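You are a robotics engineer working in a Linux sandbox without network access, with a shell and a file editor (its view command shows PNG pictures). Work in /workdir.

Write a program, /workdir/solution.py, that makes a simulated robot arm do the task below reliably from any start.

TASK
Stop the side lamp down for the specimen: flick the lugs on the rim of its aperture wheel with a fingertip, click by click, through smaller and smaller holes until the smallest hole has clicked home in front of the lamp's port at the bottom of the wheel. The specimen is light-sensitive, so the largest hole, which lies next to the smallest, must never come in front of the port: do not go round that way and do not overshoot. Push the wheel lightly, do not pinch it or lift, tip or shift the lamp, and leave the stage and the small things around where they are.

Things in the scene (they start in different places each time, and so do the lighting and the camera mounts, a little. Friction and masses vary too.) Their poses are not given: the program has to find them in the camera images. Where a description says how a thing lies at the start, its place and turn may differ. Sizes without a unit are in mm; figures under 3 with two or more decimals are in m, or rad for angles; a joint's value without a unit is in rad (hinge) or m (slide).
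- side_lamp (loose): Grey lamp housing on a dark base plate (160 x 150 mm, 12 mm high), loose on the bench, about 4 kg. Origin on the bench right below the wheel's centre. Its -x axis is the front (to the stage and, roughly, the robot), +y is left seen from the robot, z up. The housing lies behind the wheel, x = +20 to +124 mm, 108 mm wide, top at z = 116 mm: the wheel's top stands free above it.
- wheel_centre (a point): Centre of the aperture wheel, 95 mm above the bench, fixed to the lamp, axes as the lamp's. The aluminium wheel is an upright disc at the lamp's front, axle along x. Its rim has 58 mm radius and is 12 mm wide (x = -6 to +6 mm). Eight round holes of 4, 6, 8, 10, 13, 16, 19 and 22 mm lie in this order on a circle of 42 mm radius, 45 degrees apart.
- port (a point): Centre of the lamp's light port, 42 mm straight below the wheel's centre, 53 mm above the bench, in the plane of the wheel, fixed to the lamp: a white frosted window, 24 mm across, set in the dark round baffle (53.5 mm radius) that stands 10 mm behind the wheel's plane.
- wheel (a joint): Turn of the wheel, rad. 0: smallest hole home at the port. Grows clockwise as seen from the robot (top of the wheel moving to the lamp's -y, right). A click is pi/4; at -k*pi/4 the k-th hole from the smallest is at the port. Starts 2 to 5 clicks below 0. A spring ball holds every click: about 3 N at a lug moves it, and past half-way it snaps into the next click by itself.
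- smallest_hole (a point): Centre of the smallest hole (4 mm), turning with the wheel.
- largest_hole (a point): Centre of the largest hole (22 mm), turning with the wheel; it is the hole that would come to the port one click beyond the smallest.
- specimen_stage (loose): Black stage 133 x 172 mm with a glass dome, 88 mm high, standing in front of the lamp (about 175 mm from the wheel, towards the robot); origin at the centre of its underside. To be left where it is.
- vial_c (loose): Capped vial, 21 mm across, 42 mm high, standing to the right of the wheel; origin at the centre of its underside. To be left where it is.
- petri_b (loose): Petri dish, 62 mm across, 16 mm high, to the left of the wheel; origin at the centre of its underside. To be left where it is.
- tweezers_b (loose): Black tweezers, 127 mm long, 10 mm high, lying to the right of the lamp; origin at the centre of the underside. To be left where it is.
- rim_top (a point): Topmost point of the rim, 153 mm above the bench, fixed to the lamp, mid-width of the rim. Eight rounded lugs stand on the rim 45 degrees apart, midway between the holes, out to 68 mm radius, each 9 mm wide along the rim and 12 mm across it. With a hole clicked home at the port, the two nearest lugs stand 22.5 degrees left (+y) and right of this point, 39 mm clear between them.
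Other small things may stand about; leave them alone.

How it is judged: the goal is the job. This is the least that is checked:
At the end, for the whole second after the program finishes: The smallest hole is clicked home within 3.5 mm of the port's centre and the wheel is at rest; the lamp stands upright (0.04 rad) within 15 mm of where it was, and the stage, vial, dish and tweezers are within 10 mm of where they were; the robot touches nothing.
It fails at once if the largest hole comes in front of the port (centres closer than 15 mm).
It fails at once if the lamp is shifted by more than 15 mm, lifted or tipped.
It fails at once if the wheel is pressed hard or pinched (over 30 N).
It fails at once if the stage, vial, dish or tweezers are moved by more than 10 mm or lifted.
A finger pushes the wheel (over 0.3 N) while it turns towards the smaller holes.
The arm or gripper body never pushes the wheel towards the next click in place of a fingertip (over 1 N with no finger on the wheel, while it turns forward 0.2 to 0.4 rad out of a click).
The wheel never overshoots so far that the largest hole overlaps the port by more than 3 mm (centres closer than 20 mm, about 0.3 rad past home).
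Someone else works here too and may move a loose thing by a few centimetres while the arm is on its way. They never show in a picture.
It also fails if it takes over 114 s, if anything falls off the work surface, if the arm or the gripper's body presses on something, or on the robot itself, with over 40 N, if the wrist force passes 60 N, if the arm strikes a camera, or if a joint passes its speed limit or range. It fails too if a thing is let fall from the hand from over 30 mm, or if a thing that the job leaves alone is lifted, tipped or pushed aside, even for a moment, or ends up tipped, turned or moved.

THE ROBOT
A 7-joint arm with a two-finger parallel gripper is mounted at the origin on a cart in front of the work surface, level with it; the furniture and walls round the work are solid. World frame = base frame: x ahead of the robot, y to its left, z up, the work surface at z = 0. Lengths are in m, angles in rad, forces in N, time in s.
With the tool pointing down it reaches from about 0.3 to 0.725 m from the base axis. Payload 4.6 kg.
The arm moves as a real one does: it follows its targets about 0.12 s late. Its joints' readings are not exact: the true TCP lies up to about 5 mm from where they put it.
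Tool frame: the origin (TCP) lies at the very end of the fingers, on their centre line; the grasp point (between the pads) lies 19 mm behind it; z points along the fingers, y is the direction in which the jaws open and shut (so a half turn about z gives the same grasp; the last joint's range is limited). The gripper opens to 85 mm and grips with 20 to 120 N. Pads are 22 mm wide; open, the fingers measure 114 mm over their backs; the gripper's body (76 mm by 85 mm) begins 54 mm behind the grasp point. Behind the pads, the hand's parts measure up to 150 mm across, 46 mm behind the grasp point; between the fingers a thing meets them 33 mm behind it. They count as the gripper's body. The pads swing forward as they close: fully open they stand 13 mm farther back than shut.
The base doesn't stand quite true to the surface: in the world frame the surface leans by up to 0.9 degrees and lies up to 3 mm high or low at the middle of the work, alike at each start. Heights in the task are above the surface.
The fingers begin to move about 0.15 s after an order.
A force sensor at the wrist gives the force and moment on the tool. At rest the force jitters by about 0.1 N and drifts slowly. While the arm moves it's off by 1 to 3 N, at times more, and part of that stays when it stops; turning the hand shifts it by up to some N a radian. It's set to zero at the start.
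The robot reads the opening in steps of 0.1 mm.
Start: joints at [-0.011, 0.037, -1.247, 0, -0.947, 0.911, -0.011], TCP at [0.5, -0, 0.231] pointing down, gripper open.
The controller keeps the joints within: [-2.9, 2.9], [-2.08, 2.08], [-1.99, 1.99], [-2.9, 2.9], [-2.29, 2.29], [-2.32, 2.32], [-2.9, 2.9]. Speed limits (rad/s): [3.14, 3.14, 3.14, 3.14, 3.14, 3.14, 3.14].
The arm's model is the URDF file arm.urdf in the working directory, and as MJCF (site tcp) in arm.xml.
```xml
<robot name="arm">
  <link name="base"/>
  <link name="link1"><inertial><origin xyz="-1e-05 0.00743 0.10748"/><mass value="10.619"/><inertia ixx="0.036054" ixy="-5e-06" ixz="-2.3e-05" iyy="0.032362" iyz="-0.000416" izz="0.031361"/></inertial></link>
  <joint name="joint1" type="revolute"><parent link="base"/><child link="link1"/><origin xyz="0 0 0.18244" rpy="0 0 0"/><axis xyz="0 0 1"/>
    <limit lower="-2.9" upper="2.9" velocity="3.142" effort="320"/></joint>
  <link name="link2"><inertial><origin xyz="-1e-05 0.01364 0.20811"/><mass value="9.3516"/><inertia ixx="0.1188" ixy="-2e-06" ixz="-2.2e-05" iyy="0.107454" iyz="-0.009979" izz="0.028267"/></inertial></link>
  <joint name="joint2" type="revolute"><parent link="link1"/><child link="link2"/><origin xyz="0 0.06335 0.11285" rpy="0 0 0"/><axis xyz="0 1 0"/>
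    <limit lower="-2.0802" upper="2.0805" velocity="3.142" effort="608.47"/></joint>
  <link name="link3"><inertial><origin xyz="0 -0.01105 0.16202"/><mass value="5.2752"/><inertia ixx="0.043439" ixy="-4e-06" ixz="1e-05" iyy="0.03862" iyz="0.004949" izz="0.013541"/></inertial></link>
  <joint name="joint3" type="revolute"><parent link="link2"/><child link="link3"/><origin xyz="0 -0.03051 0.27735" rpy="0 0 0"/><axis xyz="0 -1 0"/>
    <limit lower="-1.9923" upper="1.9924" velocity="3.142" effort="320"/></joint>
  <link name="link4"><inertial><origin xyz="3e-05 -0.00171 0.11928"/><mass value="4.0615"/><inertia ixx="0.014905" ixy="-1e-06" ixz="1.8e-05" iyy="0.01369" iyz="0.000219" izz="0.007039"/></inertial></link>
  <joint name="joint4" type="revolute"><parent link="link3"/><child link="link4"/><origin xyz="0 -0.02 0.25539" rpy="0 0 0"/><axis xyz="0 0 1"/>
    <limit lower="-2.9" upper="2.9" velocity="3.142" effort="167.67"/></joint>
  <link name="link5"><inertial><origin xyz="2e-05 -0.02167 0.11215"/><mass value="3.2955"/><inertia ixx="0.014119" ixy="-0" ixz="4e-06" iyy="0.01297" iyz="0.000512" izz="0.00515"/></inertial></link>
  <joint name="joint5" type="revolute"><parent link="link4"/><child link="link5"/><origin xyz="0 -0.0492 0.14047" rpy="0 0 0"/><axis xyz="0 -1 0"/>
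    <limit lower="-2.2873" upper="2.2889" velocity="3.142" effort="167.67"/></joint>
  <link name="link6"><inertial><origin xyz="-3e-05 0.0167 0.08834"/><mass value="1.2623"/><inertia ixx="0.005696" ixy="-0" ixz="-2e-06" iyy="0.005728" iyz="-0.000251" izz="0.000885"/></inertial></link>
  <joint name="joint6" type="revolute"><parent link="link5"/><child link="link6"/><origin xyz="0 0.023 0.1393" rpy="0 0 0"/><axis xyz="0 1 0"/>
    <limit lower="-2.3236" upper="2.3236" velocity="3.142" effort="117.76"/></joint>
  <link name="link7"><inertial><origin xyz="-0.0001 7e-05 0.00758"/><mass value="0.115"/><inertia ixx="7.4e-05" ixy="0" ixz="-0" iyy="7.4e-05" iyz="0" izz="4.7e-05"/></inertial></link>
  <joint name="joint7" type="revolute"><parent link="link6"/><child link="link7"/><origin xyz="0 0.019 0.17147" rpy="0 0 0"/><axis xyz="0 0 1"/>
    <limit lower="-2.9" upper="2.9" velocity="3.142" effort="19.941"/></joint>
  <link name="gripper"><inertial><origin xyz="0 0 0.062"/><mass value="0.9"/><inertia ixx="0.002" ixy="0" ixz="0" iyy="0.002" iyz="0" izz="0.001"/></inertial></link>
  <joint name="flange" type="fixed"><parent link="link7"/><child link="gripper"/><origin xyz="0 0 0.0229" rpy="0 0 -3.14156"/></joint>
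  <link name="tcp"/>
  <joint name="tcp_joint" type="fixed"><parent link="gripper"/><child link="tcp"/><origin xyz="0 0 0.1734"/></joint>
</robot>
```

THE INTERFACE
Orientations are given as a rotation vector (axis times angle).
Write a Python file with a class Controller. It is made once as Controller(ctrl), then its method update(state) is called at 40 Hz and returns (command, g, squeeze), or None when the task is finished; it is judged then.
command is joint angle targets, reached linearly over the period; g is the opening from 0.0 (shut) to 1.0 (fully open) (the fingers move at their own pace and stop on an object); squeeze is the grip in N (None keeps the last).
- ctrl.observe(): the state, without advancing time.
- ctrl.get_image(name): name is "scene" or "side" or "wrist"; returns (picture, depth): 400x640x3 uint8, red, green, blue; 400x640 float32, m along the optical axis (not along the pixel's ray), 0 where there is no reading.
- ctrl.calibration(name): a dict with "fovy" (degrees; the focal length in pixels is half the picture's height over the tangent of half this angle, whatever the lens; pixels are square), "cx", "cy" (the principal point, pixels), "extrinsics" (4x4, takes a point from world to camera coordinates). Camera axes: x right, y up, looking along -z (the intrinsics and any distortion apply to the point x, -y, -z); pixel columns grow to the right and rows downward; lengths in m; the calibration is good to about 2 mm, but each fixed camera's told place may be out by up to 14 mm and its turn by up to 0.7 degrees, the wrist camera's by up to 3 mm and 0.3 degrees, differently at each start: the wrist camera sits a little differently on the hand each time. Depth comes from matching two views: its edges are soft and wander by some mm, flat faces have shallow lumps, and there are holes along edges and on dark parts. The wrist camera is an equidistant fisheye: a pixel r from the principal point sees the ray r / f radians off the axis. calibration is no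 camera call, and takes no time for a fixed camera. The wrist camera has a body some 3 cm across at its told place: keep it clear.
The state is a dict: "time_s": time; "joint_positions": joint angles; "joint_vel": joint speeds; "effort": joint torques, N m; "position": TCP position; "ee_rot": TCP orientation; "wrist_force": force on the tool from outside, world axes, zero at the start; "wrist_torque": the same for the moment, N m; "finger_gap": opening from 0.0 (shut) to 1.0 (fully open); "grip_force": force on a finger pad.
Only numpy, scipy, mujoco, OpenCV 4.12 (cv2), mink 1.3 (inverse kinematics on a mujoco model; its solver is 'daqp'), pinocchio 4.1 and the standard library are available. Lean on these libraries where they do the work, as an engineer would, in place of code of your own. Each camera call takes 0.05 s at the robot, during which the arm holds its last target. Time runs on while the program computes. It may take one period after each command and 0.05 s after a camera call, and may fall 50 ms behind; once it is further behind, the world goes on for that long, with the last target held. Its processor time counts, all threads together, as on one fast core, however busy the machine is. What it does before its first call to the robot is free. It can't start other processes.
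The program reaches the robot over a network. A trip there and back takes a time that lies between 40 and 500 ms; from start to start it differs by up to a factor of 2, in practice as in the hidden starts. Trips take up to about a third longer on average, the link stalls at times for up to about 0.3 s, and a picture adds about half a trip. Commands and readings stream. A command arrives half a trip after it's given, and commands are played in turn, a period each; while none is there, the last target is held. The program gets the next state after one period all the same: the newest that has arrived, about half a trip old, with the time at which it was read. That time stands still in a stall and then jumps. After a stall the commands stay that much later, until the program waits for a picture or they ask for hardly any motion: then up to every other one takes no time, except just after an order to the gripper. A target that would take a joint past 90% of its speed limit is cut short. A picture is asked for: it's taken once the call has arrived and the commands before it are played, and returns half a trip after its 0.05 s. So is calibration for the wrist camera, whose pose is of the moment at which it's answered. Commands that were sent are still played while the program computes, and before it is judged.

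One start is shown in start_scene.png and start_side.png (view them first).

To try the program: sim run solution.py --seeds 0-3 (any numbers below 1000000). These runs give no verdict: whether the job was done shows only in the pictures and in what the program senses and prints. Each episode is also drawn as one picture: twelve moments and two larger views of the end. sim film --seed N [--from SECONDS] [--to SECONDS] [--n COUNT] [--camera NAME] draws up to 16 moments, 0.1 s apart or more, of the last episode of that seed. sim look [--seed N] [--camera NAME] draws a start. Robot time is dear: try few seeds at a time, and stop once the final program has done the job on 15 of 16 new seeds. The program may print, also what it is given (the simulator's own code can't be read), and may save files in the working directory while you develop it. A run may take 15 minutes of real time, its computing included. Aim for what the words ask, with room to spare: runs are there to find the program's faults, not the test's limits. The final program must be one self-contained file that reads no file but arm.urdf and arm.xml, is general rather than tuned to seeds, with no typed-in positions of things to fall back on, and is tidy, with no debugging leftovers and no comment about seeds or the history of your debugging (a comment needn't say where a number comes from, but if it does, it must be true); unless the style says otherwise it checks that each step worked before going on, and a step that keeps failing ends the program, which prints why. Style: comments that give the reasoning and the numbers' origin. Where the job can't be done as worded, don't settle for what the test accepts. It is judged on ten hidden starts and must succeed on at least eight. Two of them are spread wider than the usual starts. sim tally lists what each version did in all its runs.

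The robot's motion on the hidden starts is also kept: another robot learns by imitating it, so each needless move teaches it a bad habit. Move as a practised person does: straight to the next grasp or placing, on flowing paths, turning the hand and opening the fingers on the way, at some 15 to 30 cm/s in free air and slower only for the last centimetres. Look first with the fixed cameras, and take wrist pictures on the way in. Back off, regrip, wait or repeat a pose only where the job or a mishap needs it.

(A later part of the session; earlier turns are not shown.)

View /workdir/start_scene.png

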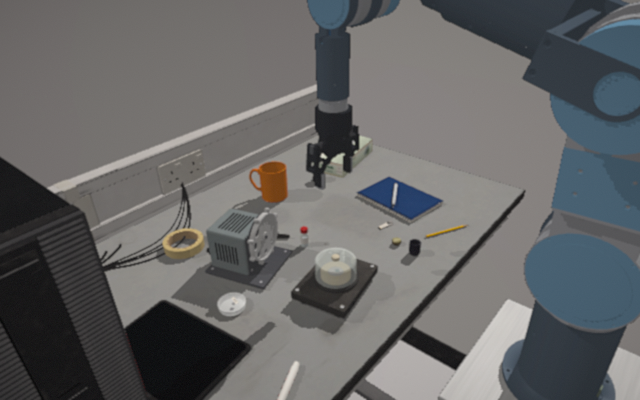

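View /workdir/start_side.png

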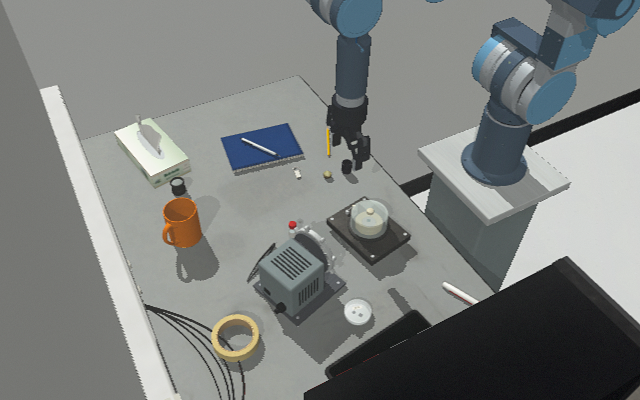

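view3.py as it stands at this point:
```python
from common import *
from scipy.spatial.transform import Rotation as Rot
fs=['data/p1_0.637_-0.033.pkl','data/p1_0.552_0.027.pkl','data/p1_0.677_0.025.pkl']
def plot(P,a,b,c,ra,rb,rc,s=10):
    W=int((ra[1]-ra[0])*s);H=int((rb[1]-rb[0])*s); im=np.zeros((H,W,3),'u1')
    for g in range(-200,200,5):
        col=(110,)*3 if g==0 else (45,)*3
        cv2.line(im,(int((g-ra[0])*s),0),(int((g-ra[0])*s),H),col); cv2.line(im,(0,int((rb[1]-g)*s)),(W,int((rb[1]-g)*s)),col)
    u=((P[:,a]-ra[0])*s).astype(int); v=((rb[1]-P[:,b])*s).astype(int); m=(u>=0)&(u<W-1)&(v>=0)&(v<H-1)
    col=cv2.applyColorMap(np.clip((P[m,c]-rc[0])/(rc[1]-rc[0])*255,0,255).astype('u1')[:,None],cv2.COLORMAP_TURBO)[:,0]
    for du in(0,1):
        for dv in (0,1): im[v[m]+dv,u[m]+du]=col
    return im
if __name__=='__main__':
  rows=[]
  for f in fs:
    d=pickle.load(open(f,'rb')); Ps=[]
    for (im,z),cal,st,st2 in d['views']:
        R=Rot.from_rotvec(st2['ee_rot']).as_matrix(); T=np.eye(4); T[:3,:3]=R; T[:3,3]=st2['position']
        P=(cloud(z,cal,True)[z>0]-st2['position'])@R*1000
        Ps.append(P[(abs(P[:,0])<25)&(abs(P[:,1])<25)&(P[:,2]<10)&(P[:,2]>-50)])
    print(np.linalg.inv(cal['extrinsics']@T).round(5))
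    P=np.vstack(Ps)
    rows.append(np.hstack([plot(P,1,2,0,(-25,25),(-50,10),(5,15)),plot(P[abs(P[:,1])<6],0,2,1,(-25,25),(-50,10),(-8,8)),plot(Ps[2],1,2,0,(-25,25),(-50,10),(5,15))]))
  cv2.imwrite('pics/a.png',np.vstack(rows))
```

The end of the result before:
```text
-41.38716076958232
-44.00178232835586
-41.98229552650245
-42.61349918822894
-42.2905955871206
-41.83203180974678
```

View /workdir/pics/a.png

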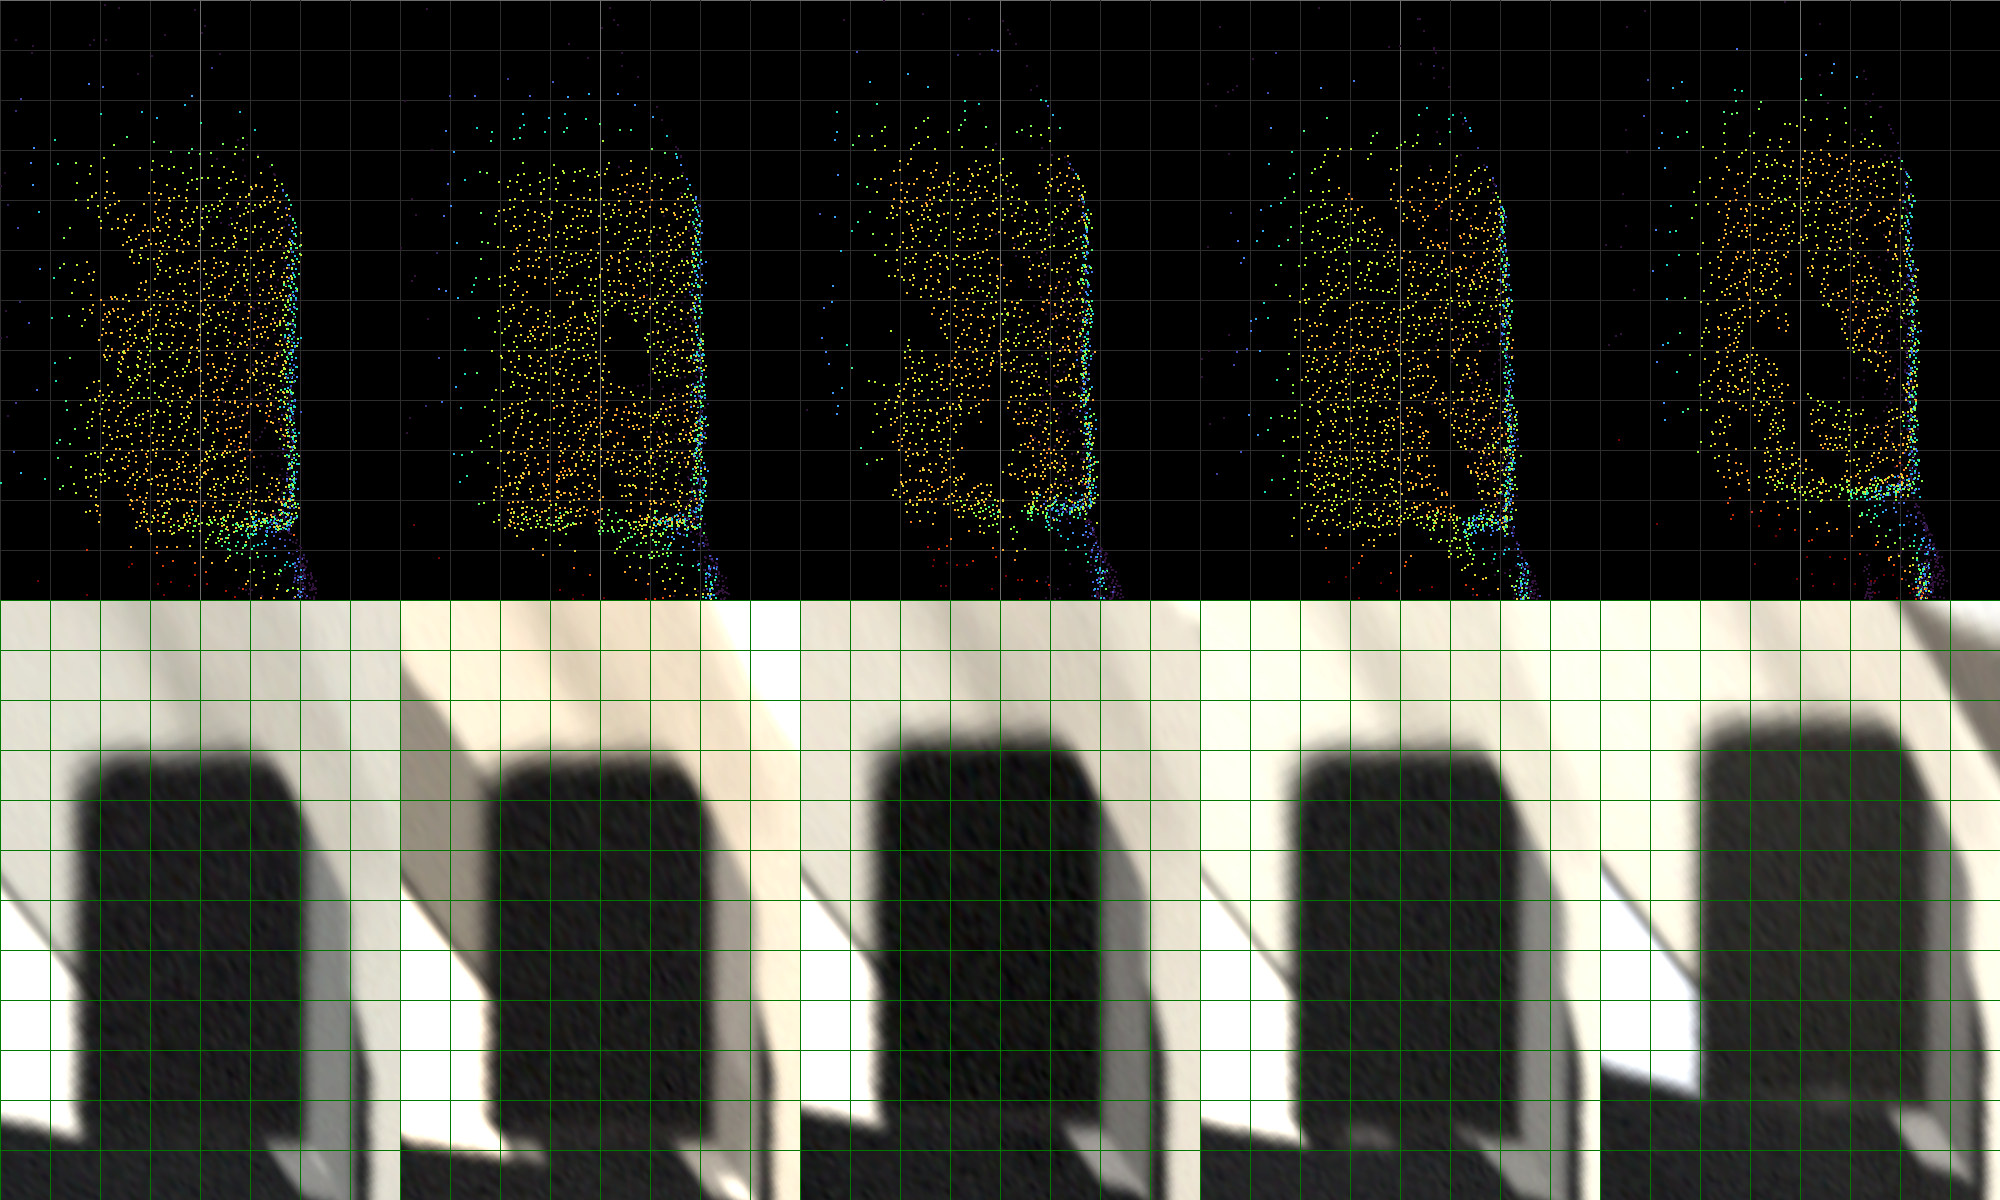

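```bash
cd /workdir; cat > view7.py <<'E'
from view3 import *
for f in fs:
    d=pickle.load(open(f,'rb'))
    for (im,z),cal,st,st2 in d['views']:
        R=Rot.from_rotvec(st2['ee_rot']).as_matrix()
        P=(cloud(z,cal,True)[z>0]-st2['position'])@R*1000
        x,y,z=P.T
        pad=np.median(x[(abs(y)<4)&(z>-30)&(z<-12)&(abs(x)<16)])
        out=[]
        for s in(-1,1):
            m=(s*y>24)&(s*y<60)&(z>-78)&(z<-60)&(x>5)&(x<18)
            face=np.percentile(x[m],70); m&=x>face-1.5
            sl=np.polyfit(z[m],s*y[m],1)[0]
            u=s*y[m]+0.83*z[m]
            out+=[face,sl,np.percentile(u,[10,90]).mean(),np.ptp(np.percentile(u,[10,90])),m.sum()]
        y0=(out[7]-out[2])/2
        nb=z[(abs(y-y0)<1.5)&(x>pad-9)&(x<pad-3)&(z>-42)&(z<-33)]
        print(round(pad,2),np.round(out,2),'y',round(y0,2),'zfeat',round((out[7]+out[2])/2/.83,2),'notch',np.percentile(nb,[50,80]).round(2) if len(nb) else 0)
    print()
E
python3 view7.py
```

```text
8.95 [ 1.008e+01 -7.900e-01 -2.099e+01  1.211e+01  1.061e+03  1.035e+01
 -7.700e-01 -1.773e+01  1.202e+01  1.659e+03] y 1.63 zfeat -23.33 notch [-39.43 -39.01]
8.83 [ 1.009e+01 -8.200e-01 -2.092e+01  1.213e+01  1.156e+03  1.035e+01
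 -7.800e-01 -1.765e+01  1.237e+01  1.425e+03] y 1.64 zfeat -23.24 notch [-39.29 -38.76]
8.85 [ 1.016e+01 -7.300e-01 -2.115e+01  1.190e+01  1.209e+03  1.034e+01
 -7.300e-01 -1.749e+01  1.191e+01  1.691e+03] y 1.83 zfeat -23.28 notch [-39.79 -39.5 ]
8.87 [ 1.011e+01 -7.400e-01 -2.089e+01  1.214e+01  1.199e+03  1.038e+01
 -7.900e-01 -1.760e+01  1.179e+01  1.590e+03] y 1.65 zfeat -23.19 notch [-39.46 -38.85]
8.84 [ 1.007e+01 -7.300e-01 -2.108e+01  1.223e+01  1.202e+03  1.032e+01
 -7.800e-01 -1.752e+01  1.195e+01  1.525e+03] y 1.78 zfeat -23.26 notch [-39.41 -38.76]

10.08 [ 1.073e+01 -7.800e-01 -1.817e+01  1.218e+01  1.182e+03  1.102e+01
 -7.900e-01 -2.059e+01  1.265e+01  1.452e+03] y -1.21 zfeat -23.35 notch [-38.9  -38.41]
9.92 [ 1.075e+01 -8.600e-01 -1.798e+01  1.234e+01  1.193e+03  1.101e+01
 -7.500e-01 -2.062e+01  1.230e+01  1.711e+03] y -1.32 zfeat -23.25 notch [-39.38 -38.69]
9.94 [ 1.085e+01 -8.000e-01 -1.818e+01  1.216e+01  1.140e+03  1.102e+01
 -7.800e-01 -2.058e+01  1.238e+01  1.696e+03] y -1.2 zfeat -23.35 notch [-39.69 -38.62]
9.81 [ 1.082e+01 -8.400e-01 -1.810e+01  1.246e+01  1.174e+03  1.108e+01
 -7.300e-01 -2.033e+01  1.229e+01  1.534e+03] y -1.11 zfeat -23.15 notch [-39.67 -39.02]
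10.02 [ 1.074e+01 -7.800e-01 -1.800e+01  1.238e+01  1.111e+03  1.106e+01
 -7.600e-01 -2.063e+01  1.226e+01  1.755e+03] y -1.32 zfeat -23.27 notch [-39.34 -38.39]

8.7 [ 9.800e+00 -7.300e-01 -1.948e+01  1.214e+01  1.146e+03  9.810e+00
 -7.700e-01 -1.770e+01  1.185e+01  1.607e+03] y 0.89 zfeat -22.4 notch [-38.12 -37.38]
8.74 [ 9.760e+00 -7.700e-01 -1.916e+01  1.180e+01  1.107e+03  9.720e+00
 -7.700e-01 -1.754e+01  1.244e+01  1.463e+03] y 0.81 zfeat -22.11 notch [-38.44 -37.74]
8.67 [ 9.720e+00 -8.700e-01 -1.935e+01  1.224e+01  9.390e+02  9.720e+00
 -7.900e-01 -1.763e+01  1.246e+01  1.433e+03] y 0.86 zfeat -22.28 notch [-38.15 -37.74]
8.76 [ 9.800e+00 -7.900e-01 -1.958e+01  1.109e+01  1.080e+03  9.810e+00
 -7.100e-01 -1.762e+01  1.236e+01  1.455e+03] y 0.98 zfeat -22.42 notch [-38.19 -37.51]
8.66 [ 9.770e+00 -7.700e-01 -1.904e+01  1.239e+01  1.058e+03  9.790e+00
 -7.700e-01 -1.756e+01  1.236e+01  1.532e+03] y 0.74 zfeat -22.05 notch [-37.67 -37.36]
```

```bash
cd /workdir; cat > solution.py <<'E'
"""Stop the side lamp down to its smallest hole, one click per flick of a fingertip.

The fixed cameras find the lamp to a couple of centimetres. On the way there the hand shuts,
leans and turns round, so that the wrist camera looks at the wheel's face. A wrist picture then
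gives the wheel's pose and, from the pattern of holes, the clicks left.

For a click the shut fingertip acts like a gear tooth: it drops into the gap left of the upper
left lug and follows the rim to the top. That carries the lug past half-way and leaves the
fingertip between two lugs, where it keeps the wheel from running on. A picture checks each click.

Lamp frame: origin at the wheel's centre, x along the axle into the lamp, y left, z up.
"""
from dataclasses import dataclass

import cv2
import mink
import mujoco
import numpy as np
from scipy.interpolate import CubicSpline
from scipy.ndimage import gaussian_filter1d
from scipy.optimize import least_squares
from scipy.spatial.transform import Rotation

MM = 1e-3
PERIOD = 1 / 40

# The lamp, from the task's description.
AXLE_HEIGHT = 95 * MM
RIM_RADIUS = 58 * MM
RIM_HALF_WIDTH = 6 * MM
LUG_RADIUS = 68 * MM
HOLE_CIRCLE = 42 * MM
HOLE_RADII = np.array([4, 6, 8, 10, 13, 16, 19, 22]) * MM / 2
HOUSING_TOP = 116 * MM
HOUSING_BACK = 124 * MM
HOUSING_HALF_WIDTH = 54 * MM
CLICK = np.pi / 4
HOME_TOLERANCE = 3.5 * MM / HOLE_CIRCLE
# Measured in wrist depth pictures: the face with the holes lies 4.5 mm behind the rim's front.
FACE_X = -1.5 * MM

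# The shut hand in the tool frame. The pads' width is given; the rest was measured in wrist depth
# pictures: the two outer links form a V whose centre lines are |y| = LINK_SLOPE * (LINK_APEX - z).
PAD_HALF_WIDTH = 11 * MM
LINK_SLOPE = 0.8
LINK_APEX = -19.5 * MM
SHUT, SQUEEZE = 0.0, 20.0

# Leaning the hand 15 degrees lets its camera see the wheel's face at about 30 degrees, enough to
# read the holes, and costs only 12 mm * tan(15 deg) = 3 mm of grip on the lug's far end.
LEAN = np.radians(15)
# The last joint stops at 2.9 rad, short of a half turn. The hand may therefore stand up to
# 20 degrees askew to the wheel, which a push on a lug does not mind.
WRIST_TURN_LIMIT = 2.8

# Fingertip places in the lamp frame.
# The leaning tip's low side passes 3 mm above the rim, which leaves it 7 mm of the 10 mm lug.
PUSH_RADIUS = RIM_RADIUS + 3 * MM + RIM_HALF_WIDTH * np.tan(LEAN)
# The corner that leads along the rim: the shut pads reach 6.5 mm from the centre line (measured)
# and the fingers' backs, which begin a little behind the tip, (114 - 85) / 2 = 14.5 mm.
LEADING_CORNER = 10 * MM
# The upper left lug reaches y = 29 mm; here the finger's back comes down 6 mm clear of it.
ENTRY_Y = 50 * MM
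# 40 mm above the lugs: safe with the fixed cameras' error, and the whole wheel is in view.
LOOK_POINT = np.array([-20 * MM, 45 * MM, LUG_RADIUS + 40 * MM])
# Crossing height, 12 mm above the resting lugs' tops at 63 mm.
CLEAR_Z = 75 * MM
PARK_POINT = np.array([-10 * MM, 0, LUG_RADIUS + 35 * MM])

TRAVEL_SPEED = 0.20
RETURN_SPEED = 0.15
PUSH_SPEED = 0.06
ACCELERATION = 0.6
JOINT_SPEED = 2.2     # rad/s, 70 % of the limit
SETTLE_TIME = 0.15    # the arm follows about 0.12 s late
# A click takes about 3 N and the sensor errs by up to 3 N in motion; 30 N would harm the wheel.
JAM_FORCE = 12.0
TRIES = 3


class GiveUp(Exception):
    """A step kept failing."""


def pose_matrix(rotation, position):
    pose = np.eye(4)
    pose[:3, :3], pose[:3, 3] = rotation, position
    return pose


def tool_pose(state):
    return pose_matrix(Rotation.from_rotvec(state["ee_rot"]).as_matrix(), state["position"])


def transform(pose, points):
    return points @ pose[:3, :3].T + pose[:3, 3]


def turn_about(axis, angle):
    return Rotation.from_euler(axis, angle).as_matrix()


# ---------------------------------------------------------------------------------- perception

def pixel_rays(calibration, fisheye=False, shape=(400, 640)):
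    """Each pixel's ray in camera axes, scaled so that ray * depth is the point it sees."""
    focal = shape[0] / 2 / np.tan(np.radians(calibration["fovy"]) / 2)
    u, v = np.meshgrid((np.arange(shape[1]) - calibration["cx"]) / focal,
                       (np.arange(shape[0]) - calibration["cy"]) / focal)
    if fisheye:
        off_axis = np.maximum(np.hypot(u, v), 1e-9)
        stretch = np.tan(off_axis) / off_axis
        u, v = u * stretch, v * stretch
    return np.stack([u, -v, -np.ones_like(u)], axis=-1)


def over_bench(points):
    """Mask of the world points low over the bench that the arm can reach (0.3 to 0.725 m),
    widened by the lamp's length."""
    x, y, z = points.T
    return (x > 0.3) & (np.hypot(x, y) < 0.95) & (np.abs(y) < 0.45) & (z > -0.04) & (z < 0.2)


def bench_pose(points):
    """The pose that takes the plane z = 0 to the bench as this camera sees it.

    Measuring heights from this plane removes the bench's lean and the camera's error in height.
    """
    points = points[::15]
    terms = np.c_[points[:, :2], np.ones(len(points))]
    height = points[:, 2]
    for band in np.array([30, 12, 6, 4]) * MM:
        near = np.abs(height) < band
        plane = np.linalg.lstsq(terms[near], points[near, 2], rcond=None)[0]
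        height = points[:, 2] - terms @ plane
    lean = Rotation.from_rotvec([plane[1], -plane[0], 0]).as_matrix()
    return pose_matrix(lean, [0, 0, plane[2]])


def search_lamp(points):
    """Match the lamp's outline from above against levelled points, to 5 mm and 5 degrees.

    The outline is a flat housing top with the wheel as a ridge along its front, and nothing as
    high close by. Returns the share of the outline found and (x, y, yaw) of the wheel's centre.
    """
    cell, reach = 5 * MM, 31
    x, y = np.mgrid[-reach:reach + 1, -reach:reach + 1] * cell
    surround = -0.5 * ((x > -30 * MM) & (np.abs(y) < 80 * MM))
    top = (x > -RIM_HALF_WIDTH) & (x < HOUSING_BACK) & (np.abs(y) < HOUSING_HALF_WIDTH)
    ridge = (np.abs(x) < 11 * MM) & (np.abs(y) < 52 * MM)
    # The ridge is small but alone tells front from back, so its cells count threefold.
    kernels = [np.where(top, 1.0, surround)[reach - 6:, 15:-15].astype(np.float32),
               np.where(ridge, 3.0, surround)[reach - 6:, 15:-15].astype(np.float32)]
    anchor = (reach - 15, 6)
    height = points[:, 2]
    layers = [points[np.abs(height - HOUSING_TOP) < 10 * MM],
              points[(height > HOUSING_TOP + 14 * MM) & (height < AXLE_HEIGHT + 75 * MM)]]
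    if min(map(len, layers)) == 0:
        return 0.0, np.zeros(3)

    best = (0.0, np.zeros(3))
    full = sum(kernel[kernel > 0].sum() for kernel in kernels)
    for yaw in np.radians(np.arange(-75, 76, 5)):
        turn = turn_about("z", yaw)[:2, :2]
        cells = [np.round(layer[:, :2] @ turn / cell).astype(int) for layer in layers]
        low = np.vstack(cells).min(axis=0)
        size = np.vstack(cells).max(axis=0) - low + 1
        score = 0
        for filled, kernel in zip(cells, kernels):
            grid = np.zeros(size, np.float32)
            grid[tuple((filled - low).T)] = 1
            score = score + cv2.filter2D(grid, -1, kernel, anchor=anchor,
                                         borderType=cv2.BORDER_CONSTANT)
        if score.max() / full > best[0]:
            peak = np.array(np.unravel_index(score.argmax(), score.shape))
            best = (score.max() / full, np.append(turn @ (peak + low) * cell, yaw))
    return best


def fit_wheel(points, x, y, yaw):
    """Refine the lamp frame on levelled points. Returns its pose and the count of rim points.

    The face fixes x and yaw, the rim fixes y and z. The model is a cylinder without a back, so
    the face cannot settle on the wrong side; the robust loss ignores lugs, hub and holes.
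    """
    def pose(p):
        return pose_matrix(turn_about("z", p[3]), p[:3])

    def misfits(p, cloud):
        local = (cloud - p[:3]) @ turn_about("z", p[3])
        return FACE_X - local[:, 0], np.hypot(local[:, 1], local[:, 2]) - RIM_RADIUS

    p = np.array([x, y, AXLE_HEIGHT, yaw])
    for scale in np.array([4, 1.5, 0.6]) * MM:
        before_face, outside_rim = misfits(p, points)
        near = points[(np.abs(before_face) < 3 * scale + 3 * MM) & (outside_rim < 3 * scale)
                      & (points[:, 2] > AXLE_HEIGHT - HOLE_CIRCLE)]
        if len(near) < 300:
            return pose(p), 0
        p = least_squares(lambda v: np.maximum(*misfits(v, near[::2])), p, loss="cauchy",
                          f_scale=scale, x_scale=[1, 1, 1, 20], ftol=1e-4).x
    before_face, outside_rim = misfits(p, points)
    return pose(p), np.sum((np.abs(outside_rim) < 1 * MM) & (np.abs(before_face) < 5 * MM))


def read_wheel(points, grey, eye):
    """The wheel's angle from points in the lamp frame, their brightness and the camera's place.

    The lugs give the angle within a click and the holes tell which click it is. Returns the
    angle and by how much its match beats the next best click's.
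    """
    x, y, z = points.T
    radius = np.hypot(y, z)
    # Only the upper lugs are seen from both sides, so only they are unbiased.
    lugs = ((np.abs(x) < RIM_HALF_WIDTH) & (radius > RIM_RADIUS + 4 * MM)
            & (radius < LUG_RADIUS + 1 * MM) & (z > 40 * MM))
    if lugs.sum() < 30:
        return 0.0, 0.0
    # At rest the lugs stand half a click from the top, hence the minus sign.
    phase = np.angle(-np.exp(8j * np.arctan2(-y[lugs], z[lugs])).sum()) / 8

    # Where each ray crosses the wheel's plane. A hole shows the baffle: deeper and darker than
    # the face. Rays that end well before the face have met the rim's lip or the hand.
    crossing = eye + (points - eye) * (eye[0] / np.minimum(eye[0] - x, -1 * MM))[:, None]
    ring = ((np.abs(np.hypot(crossing[:, 1], crossing[:, 2]) - HOLE_CIRCLE) < HOLE_RADII.max())
            & (x > FACE_X - 2 * MM))
    if ring.sum() < 300:
        return 0.0, 0.0
    deep = np.clip((x[ring] - FACE_X) / (6 * MM), 0, 1)
    dark = np.clip(2 * (1 - grey[ring] / np.median(grey[ring])), 0, 1)

    angles = phase - CLICK * np.arange(8)
    matches = []
    for angle in angles:
        # Hole k is at the bottom when the angle is -k clicks; turning on, the bottom moves to +y.
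        bearings = angle + CLICK * np.arange(8)
        centres = HOLE_CIRCLE * np.c_[np.sin(bearings), -np.cos(bearings)]
        distances = np.linalg.norm(crossing[ring, None, 1:] - centres, axis=2)
        matches.append(np.corrcoef((distances < HOLE_RADII).any(axis=1), deep + dark)[0, 1])
    second, first = np.argsort(matches)[-2:]
    return angles[first], matches[first] - matches[second]


def find_fingertip(points):
    """Where the shut fingertip appears in the tool frame, given the wrist camera's points in it.

    The camera sits up to 3 mm off its told place, as much as the tip's clearance over the rim.
    Seeing tip and wheel with the same camera cancels that. The tip itself is seen at a grazing
    angle, so y and z come from the V of the outer links, which are nearer and wider apart.
    """
    x, y, z = points.T
    pads = (np.abs(x) < 16 * MM) & (np.abs(y) < 4 * MM) & (z > -30 * MM) & (z < -12 * MM)
    band = (x > 5 * MM) & (x < 18 * MM) & (z > -78 * MM) & (z < -60 * MM)
    lines = []
    for side in (1, -1):
        link = band & (side * y > 24 * MM) & (side * y < 60 * MM)
        if min(link.sum(), pads.sum()) < 50:
            return None
        # Keep the link's flat side, without the soft edges that fall away from it.
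        link &= x > np.percentile(x[link], 70) - 1.5 * MM
        lines.append(np.percentile(side * y[link] + LINK_SLOPE * z[link], [10, 90]).mean())
    tip = np.array([np.median(x[pads]) - PAD_HALF_WIDTH, (lines[0] - lines[1]) / 2,
                    np.mean(lines) / LINK_SLOPE - LINK_APEX])
    return tip if np.linalg.norm(tip) < 6 * MM else None


@dataclass
class Sighting:
    """What one wrist picture shows."""
    lamp: np.ndarray    # pose of the lamp frame in the world
    angle: float        # the wheel's turn, 0 with the smallest hole home
    tip: np.ndarray     # the fingertip in the tool frame

    @property
    def clicks_left(self):
        return round(-self.angle / CLICK)


def sight_wheel(in_tool, grey, tool, camera_in_tool):
    """Evaluate a wrist picture's points. Returns a Sighting, or raises ValueError saying why not."""
    tip = find_fingertip(in_tool)
    if tip is None:
        raise ValueError("the shut fingers are not where they should be in the picture")
    x, y, z = (in_tool - tip).T
    hand = (z < -8 * MM) | ((z < 2 * MM) & (np.abs(x) < 16 * MM) & (np.abs(y) < 17 * MM))
    points = transform(tool, in_tool)
    keep = ~hand & over_bench(points)
    points, grey = points[keep], grey[keep]

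    bench = bench_pose(points)
    points = transform(np.linalg.inv(bench), points)
    keep = points[:, 2] > 25 * MM
    points, grey = points[keep], grey[keep]
    _, guess = search_lamp(points[::4])
    wheel, rim_points = fit_wheel(points, *guess)
    if rim_points < 300 or abs(wheel[2, 3] - AXLE_HEIGHT) > 4 * MM:
        raise ValueError("no wheel in the wrist picture")

    lamp = bench @ wheel
    eye = transform(np.linalg.inv(lamp) @ tool, camera_in_tool[:3, 3])
    angle, lead = read_wheel(transform(np.linalg.inv(wheel), points), grey, eye)
    if not lead > 0.05:
        raise ValueError("the holes cannot be told apart")
    return Sighting(lamp, angle, tip)


# -------------------------------------------------------------------------------------- motion

def push_height(y):
    """Height of the fingertip at y that keeps its leading corner PUSH_RADIUS from the axle."""
    return np.sqrt(PUSH_RADIUS ** 2 - max(y - LEADING_CORNER, 0) ** 2)


def flick_waypoints(start):
    """Rows of (x, y, z, speed) in the lamp frame for one click, from the fingertip's place."""
    rows = [[*start, RETURN_SPEED]]
    if start[2] < CLEAR_Z:
        # Still between the upper lugs: rise out of the gap and cross over the left one.
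        rows += [[0, 5 * MM, CLEAR_Z - 3 * MM, RETURN_SPEED], [0, 22 * MM, CLEAR_Z, RETURN_SPEED]]
    rows += [[0, ENTRY_Y - 4 * MM, CLEAR_Z - 3 * MM, RETURN_SPEED],
             [0, ENTRY_Y + 1 * MM, 60 * MM, PUSH_SPEED],
             [0, ENTRY_Y - 2 * MM, push_height(ENTRY_Y - 6 * MM), PUSH_SPEED]]
    # Ending mid-gap takes the lug at least 10 degrees past half-way, and never past its click.
    rows += [[0, y, push_height(y), PUSH_SPEED] for y in np.array([40, 30, 20, 10, 0]) * MM]
    return np.array(rows)


def timed_path(waypoints):
    """One point per period along a spline through (x, y, z, speed) rows, from rest to rest."""
    knots = np.r_[0, np.cumsum(np.linalg.norm(np.diff(waypoints[:, :3], axis=0), axis=1))]
    spline = CubicSpline(knots, waypoints[:, :3], bc_type="natural")
    s = np.linspace(0, knots[-1], 300)
    # Slow down for bends, so that the lagging arm does not cut them.
    bend = np.maximum(np.linalg.norm(spline(s, 2), axis=1), 1e-6)
    squared = np.minimum(np.interp(s, knots, waypoints[:, 3]) ** 2, ACCELERATION / bend)
    squared[[0, -1]] = 0
    speed = np.sqrt(np.min(squared + 2 * ACCELERATION * np.abs(s[:, None] - s), axis=1))
    times = np.r_[0, np.cumsum(2 * np.diff(s) / (speed[1:] + speed[:-1]))]
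    # A little smoothing in time rounds off the steps in acceleration.
    ticks = np.arange(-PERIOD, times[-1] + 3 * PERIOD, PERIOD)
    return spline(gaussian_filter1d(np.interp(ticks, times, s), 1.0, mode="nearest"))


def ease(steps):
    """Fractions from 0 to 1 that start and end at rest; the peak rate is pi / 2 times the mean."""
    return (1 - np.cos(np.pi * np.arange(1, steps + 1) / steps)) / 2


class Arm:
    """Kinematics of the arm."""

    def __init__(self):
        self.config = mink.Configuration(mujoco.MjModel.from_xml_path("arm.xml"))
        self.task = mink.FrameTask("tcp", "site", position_cost=1.0, orientation_cost=0.5)
        self.limits = [mink.ConfigurationLimit(self.config.model)]

    def pose(self, joints):
        self.config.update(joints)
        return self.config.get_transform_frame_to_world("tcp", "site").as_matrix()

    def solve(self, rotation, position, joints):
        """The joint angles nearest to the given ones that put the tool at this pose."""
        self.config.update(joints)
        self.task.set_target(mink.SE3.from_matrix(pose_matrix(rotation, position)))
        for _ in range(40):
            if np.linalg.norm(self.task.compute_error(self.config)) < 2e-5:
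                return self.config.q
            step = mink.solve_ik(self.config, [self.task], 1.0, "daqp", 1e-4, limits=self.limits)
            self.config.integrate_inplace(step, 1.0)
        raise GiveUp("the wheel is out of the arm's reach")

    def facing(self, lamp, point, joints):
        """Joint angles with the fingertip at a point of the lamp frame, leaning, camera in front."""
        # Solve with the camera behind, as at the start, then add the half turn at the last joint.
        unturned = lamp[:3, :3] @ turn_about("y", -LEAN) @ turn_about("x", np.pi)
        goal = self.solve(unturned, transform(lamp, point), np.append(joints[:6], 0))
        # Once turned, stay on that side; at first, take the side that falls least short.
        side = np.sign(joints[6]) if abs(joints[6]) > 1 else np.copysign(1, -goal[6])
        goal[6] = np.clip(goal[6] + side * np.pi, -WRIST_TURN_LIMIT, WRIST_TURN_LIMIT)
        return goal


# ------------------------------------------------------------------------------------- the job

class Controller:
    """The job is written as generators that yield one joint target per period."""

    def __init__(self, ctrl):
        self.arm = Arm()
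        self.ctrl = ctrl
        self.state = ctrl.observe()
        self.target = np.array(self.state["joint_positions"])
        # The arm still rests, so this one call fixes the camera's told place on the hand.
        calibration = ctrl.calibration("wrist")
        self.camera_in_tool = np.linalg.inv(calibration["extrinsics"] @ tool_pose(self.state))
        self.wrist_rays = pixel_rays(calibration, fisheye=True)
        self.script = self.job()

    def update(self, state):
        self.state = state
        try:
            self.target = next(self.script)
        except StopIteration:
            return None
        except GiveUp as reason:
            print(f"Stopped: {reason}.")
            return None
        return self.target, SHUT, SQUEEZE

    def job(self):
        seen = yield from self.approach()
        print(f"The wheel stands {seen.clicks_left} clicks before the smallest hole.")
        misses = 0
        while seen.clicks_left > 0:
            before = seen.clicks_left
            seen = yield from self.click(seen)
            misses = 0 if seen.clicks_left < before else misses + 1
            if misses == TRIES:
                yield from self.lift(seen)
                raise GiveUp(f"{TRIES} flicks in a row did not turn the wheel")
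        # With no click left another flick would bring the largest hole round, so never try one.
        yield from self.lift(seen)
        if abs(seen.angle) > HOME_TOLERANCE:
            raise GiveUp(f"the wheel rests {seen.angle:+.2f} rad from its last click")
        print(f"Done: the smallest hole is home ({seen.angle:+.3f} rad).")

    def locate_lamp(self):
        """The lamp frame, roughly, from the fixed cameras."""
        for _ in range(TRIES):
            found = []
            for name in ("side", "scene"):
                _, depth = self.ctrl.get_image(name)
                calibration = self.ctrl.calibration(name)
                points = (pixel_rays(calibration) * depth[..., None])[depth > 0]
                points = transform(np.linalg.inv(calibration["extrinsics"]), points)
                points = points[over_bench(points)]
                bench = bench_pose(points)
                share, (x, y, yaw) = search_lamp(transform(np.linalg.inv(bench), points))
                if share > 0.3:
                    found.append((share, *transform(bench, np.array([x, y, 0]))[:2], yaw))
            if found:
                # The cameras err independently: average them, unless one has been misled.
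                found = np.array(sorted(found, reverse=True))[:, 1:]
                x, y, yaw = found[np.abs(found - found[0])[:, :2].max(axis=1) < 50 * MM].mean(axis=0)
                return pose_matrix(turn_about("z", yaw), [x, y, AXLE_HEIGHT])
        raise GiveUp("the fixed cameras do not show the lamp")

    def approach(self):
        """Go to the look point in one move, shutting and turning the hand, and sight the wheel."""
        for _ in range(TRIES):
            start = self.target
            goal = self.arm.facing(self.locate_lamp(), LOOK_POINT, start)
            distance = np.linalg.norm((self.arm.pose(goal) - self.arm.pose(start))[:3, 3])
            duration = max(np.pi / 2 * np.abs(goal - start).max() / JOINT_SPEED,
                           distance / TRAVEL_SPEED, 0.5)
            for fraction in ease(int(duration / PERIOD)):
                yield start + fraction * (goal - start)
            seen = yield from self.look(expected=range(2, 6))
            if seen:
                return seen
            # Someone may have moved the lamp out of view meanwhile.
        raise GiveUp("the wrist camera cannot read the wheel")

    def look(self, expected):
        """Sight the wheel from where the hand is; None if that keeps failing.

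        A wrong count could bring the largest hole round, so a count that is not among the
        expected ones is believed only when a second picture repeats it.
        """
        for _ in range(round(SETTLE_TIME / PERIOD)):
            yield self.target
        expected = set(expected)
        for _ in range(TRIES):
            picture, depth = self.ctrl.get_image("wrist")
            tool = tool_pose(self.ctrl.observe())
            valid = depth > 0
            points = transform(self.camera_in_tool, self.wrist_rays[valid] * depth[valid, None])
            grey = cv2.cvtColor(picture, cv2.COLOR_RGB2GRAY)[valid].astype(float)
            try:
                seen = sight_wheel(points, grey, tool, self.camera_in_tool)
            except ValueError as problem:
                print(f"Looking again: {problem}.")
                continue
            if seen.clicks_left in expected:
                return seen
            expected.add(seen.clicks_left)
        return None

    def click(self, seen):
        """Flick one lug and return the sighting that shows what came of it."""
        if seen.clicks_left == 7:
            yield from self.lift(seen)
            raise GiveUp("the largest hole is at the port")
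        waypoints = flick_waypoints(self.fingertip(seen))
        if not (yield from self.follow(seen, waypoints, JAM_FORCE)):
            print("The fingertip met something hard; lifting it.")
            yield from self.lift(seen)
        elif seen.clicks_left == 1:
            # Check the last click with the finger already out of the wheel.
            yield from self.lift(seen)
        expected = (seen.clicks_left, seen.clicks_left - 1)
        after = yield from self.look(expected)
        if not after:
            yield from self.lift(seen)
            after = yield from self.look(expected)
        if not after:
            raise GiveUp("the wrist camera cannot read the wheel")
        return after

    def lift(self, seen):
        """Raise the fingertip clear of the lugs, unless it is already."""
        start = self.fingertip(seen)
        if start[2] < CLEAR_Z + 10 * MM:
            end = [PARK_POINT[0], start[1], PARK_POINT[2]]
            yield from self.follow(seen, np.array([[*start, RETURN_SPEED], [*end, RETURN_SPEED]]))

    def fingertip(self, seen):
        """Where the present target puts the fingertip, in the lamp frame."""
        return transform(np.linalg.inv(seen.lamp) @ self.arm.pose(self.target), seen.tip)

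    def follow(self, seen, waypoints, force_limit=np.inf):
        """Take the fingertip along waypoints of the lamp frame. False if a force stopped it."""
        path = transform(seen.lamp, timed_path(waypoints))
        # Square the hand up to the wheel as now seen, within the first third of the way.
        start = self.arm.pose(self.target)[:3, :3]
        goal = self.arm.pose(self.arm.facing(seen.lamp, waypoints[-1, :3], self.target))[:3, :3]
        turn = Rotation.from_matrix(start.T @ goal).as_rotvec()
        fractions = ease(len(path) // 2)
        free = self.state["wrist_force"]
        for i, point in enumerate(path):
            if np.linalg.norm(self.state["wrist_force"] - free) > force_limit:
                return False
            fraction = fractions[min(i, len(fractions) - 1)]
            rotation = start @ Rotation.from_rotvec(fraction * turn).as_matrix()
            yield self.arm.solve(rotation, point - rotation @ seen.tip, self.target)
        return True
E
cat > off1.py <<'E'
import solution as S, pickle, numpy as np, time, cv2
from solution import *
np.set_printoptions(precision=3,suppress=True,linewidth=150)
for i in range(6):
    d=pickle.load(open(f'data/s{i}.pkl','rb'))
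    for n in('scene','side'):
        t=time.process_time(); depth=d[n][1]; cal=d[n+'_cal']
        P=(pixel_rays(cal)*depth[...,None])[depth>0]; P=transform(np.linalg.inv(cal['extrinsics']),P); P=P[over_bench(P)]
        b=bench_pose(P); print(i,n,search_lamp(transform(np.linalg.inv(b),P)),round(time.process_time()-t,3))
fs=['data/p1_0.637_-0.033.pkl','data/p1_0.552_0.027.pkl','data/p1_0.677_0.025.pkl']
def spy(n):
    f=getattr(S,n)
    def g(*a):
        t=time.process_time(); r=f(*a); out[n]=r; tm[n]=round(time.process_time()-t,3); return r
    setattr(S,n,g)
out={};tm={}
for n in('search_lamp','fit_wheel','read_wheel','find_fingertip'): spy(n)
for f in fs:
    d=pickle.load(open(f,'rb')); cit=np.linalg.inv(d['wrist_cal']['extrinsics']@tool_pose(d['state'])); rays=pixel_rays(d['wrist_cal'],True)
    for (im,z),cal,st,st2 in d['views']:
        t=time.process_time(); v=z>0
        try: s=sight_wheel(transform(cit,rays[v]*z[v,None]),cv2.cvtColor(im,cv2.COLOR_RGB2GRAY)[v].astype(float),tool_pose(st),cit)
        except ValueError as e: print(e,out); continue
        print(s.lamp[:3,3]*1000,round(np.arctan2(s.lamp[1,0],s.lamp[0,0]),3),round(s.angle/CLICK,3),s.tip*1000,'share',round(out['search_lamp'][0],2),'rim',out['fit_wheel'][1],round(out['fit_wheel'][0][2,3]*1000,1),'lead',round(out['read_wheel'][1],2),round(time.process_time()-t,3))
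print(tm)
E
OMP_NUM_THREADS=1 OPENBLAS_NUM_THREADS=1 python3 off1.py
```

```text
0 scene (np.float32(0.57607436), array([ 0.636, -0.045,  0.087])) 0.162
0 side (np.float32(0.7619048), array([ 0.635, -0.03 ,  0.   ])) 0.14
1 scene (np.float32(0.655633), array([0.558, 0.031, 0.611])) 0.143
1 side (np.float32(0.7171893), array([0.549, 0.018, 0.611])) 0.129
2 scene (np.float32(0.5191638), array([ 0.67 ,  0.028, -0.349])) 0.12
2 side (np.float32(0.66898954), array([ 0.686,  0.028, -0.262])) 0.142
3 scene (np.float32(0.5696864), array([0.665, 0.01 , 0.   ])) 0.13
3 side (np.float32(0.78164923), array([ 0.668, -0.007,  0.087])) 0.112
4 scene (np.float32(0.5470383), array([ 0.648,  0.025, -0.349])) 0.126
4 side (np.float32(0.65737516), array([ 0.646,  0.02 , -0.349])) 0.161
5 scene (np.float32(0.48664343), array([ 0.688, -0.06 , -0.262])) 0.107
5 side (np.float32(0.5865273), array([ 0.68 , -0.068, -0.262])) 0.133
[638.85  -33.842  94.623] 0.023 -5.045 [-2.051  1.63  -2.126] share 0.4 rim 717 95.5 lead 0.2 0.185
[638.946 -33.408  95.114] 0.025 -5.02 [-2.166  1.653 -2.007] share 0.53 rim 1244 95.4 lead 0.15 0.167
[638.64  -32.909  94.786] 0.026 -5.009 [-2.146  1.831 -2.059] share 0.65 rim 1443 95.3 lead 0.16 0.178
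[638.974 -33.023  95.366] 0.026 -5.018 [-2.135  1.662 -1.941] share 0.5 rim 1326 95.2 lead 0.1 0.168
[638.253 -33.254  94.04 ] 0.023 -5.011 [-2.162  1.775 -2.002] share 0.66 rim 1533 95.2 lead 0.24 0.173
[549.284  21.692  95.653] 0.558 -3.02 [-0.917 -1.247 -2.132] share 0.49 rim 893 94.7 lead 0.2 0.171
[549.717  21.437  95.677] 0.558 -3.018 [-1.075 -1.325 -2.03 ] share 0.6 rim 1469 94.4 lead 0.18 0.163
[549.529  21.594  95.969] 0.559 -3.006 [-1.051 -1.24  -2.108] share 0.58 rim 1489 94.4 lead 0.18 0.182
[549.353  21.155  96.678] 0.553 -3.006 [-1.193 -1.113 -1.892] share 0.46 rim 1416 94.4 lead 0.06 0.149
[549.222  22.687  95.418] 0.562 -3.001 [-0.98  -1.334 -2.003] share 0.66 rim 1529 94.4 lead 0.24 0.201
[665.731  15.674  93.423] -0.292 -4.007 [-2.295  0.895 -1.109] share 0.54 rim 912 95.0 lead 0.19 0.154
[665.758  15.385  93.614] -0.293 -4.018 [-2.261  0.776 -0.844] share 0.63 rim 1390 94.9 lead 0.14 0.156
[665.448  15.988  93.483] -0.291 -4.004 [-2.336  0.861 -1.002] share 0.65 rim 1511 94.9 lead 0.15 0.161
the holes cannot be told apart {'find_fingertip': array([-0.002,  0.001, -0.001]), 'search_lamp': (np.float32(0.49535424), array([ 0.667,  0.018, -0.262])), 'fit_wheel': (array([[ 0.957,  0.289,  0.   ,  0.664],
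       [-0.289,  0.957, -0.   ,  0.016],
       [-0.   ,  0.   ,  1.   ,  0.095],
       [ 0.   ,  0.   ,  0.   ,  1.   ]]), np.int64(1443)), 'read_wheel': (np.float64(-3.1463484243645405), np.float64(0.045572410464777))}
[665.278  15.111  92.932] -0.294 -4.005 [-2.339  0.775 -0.802] share 0.69 rim 1549 94.7 lead 0.24 0.18
{'find_fingertip': 0.01, 'search_lamp': 0.067, 'fit_wheel': 0.04, 'read_wheel': 0.021}
```

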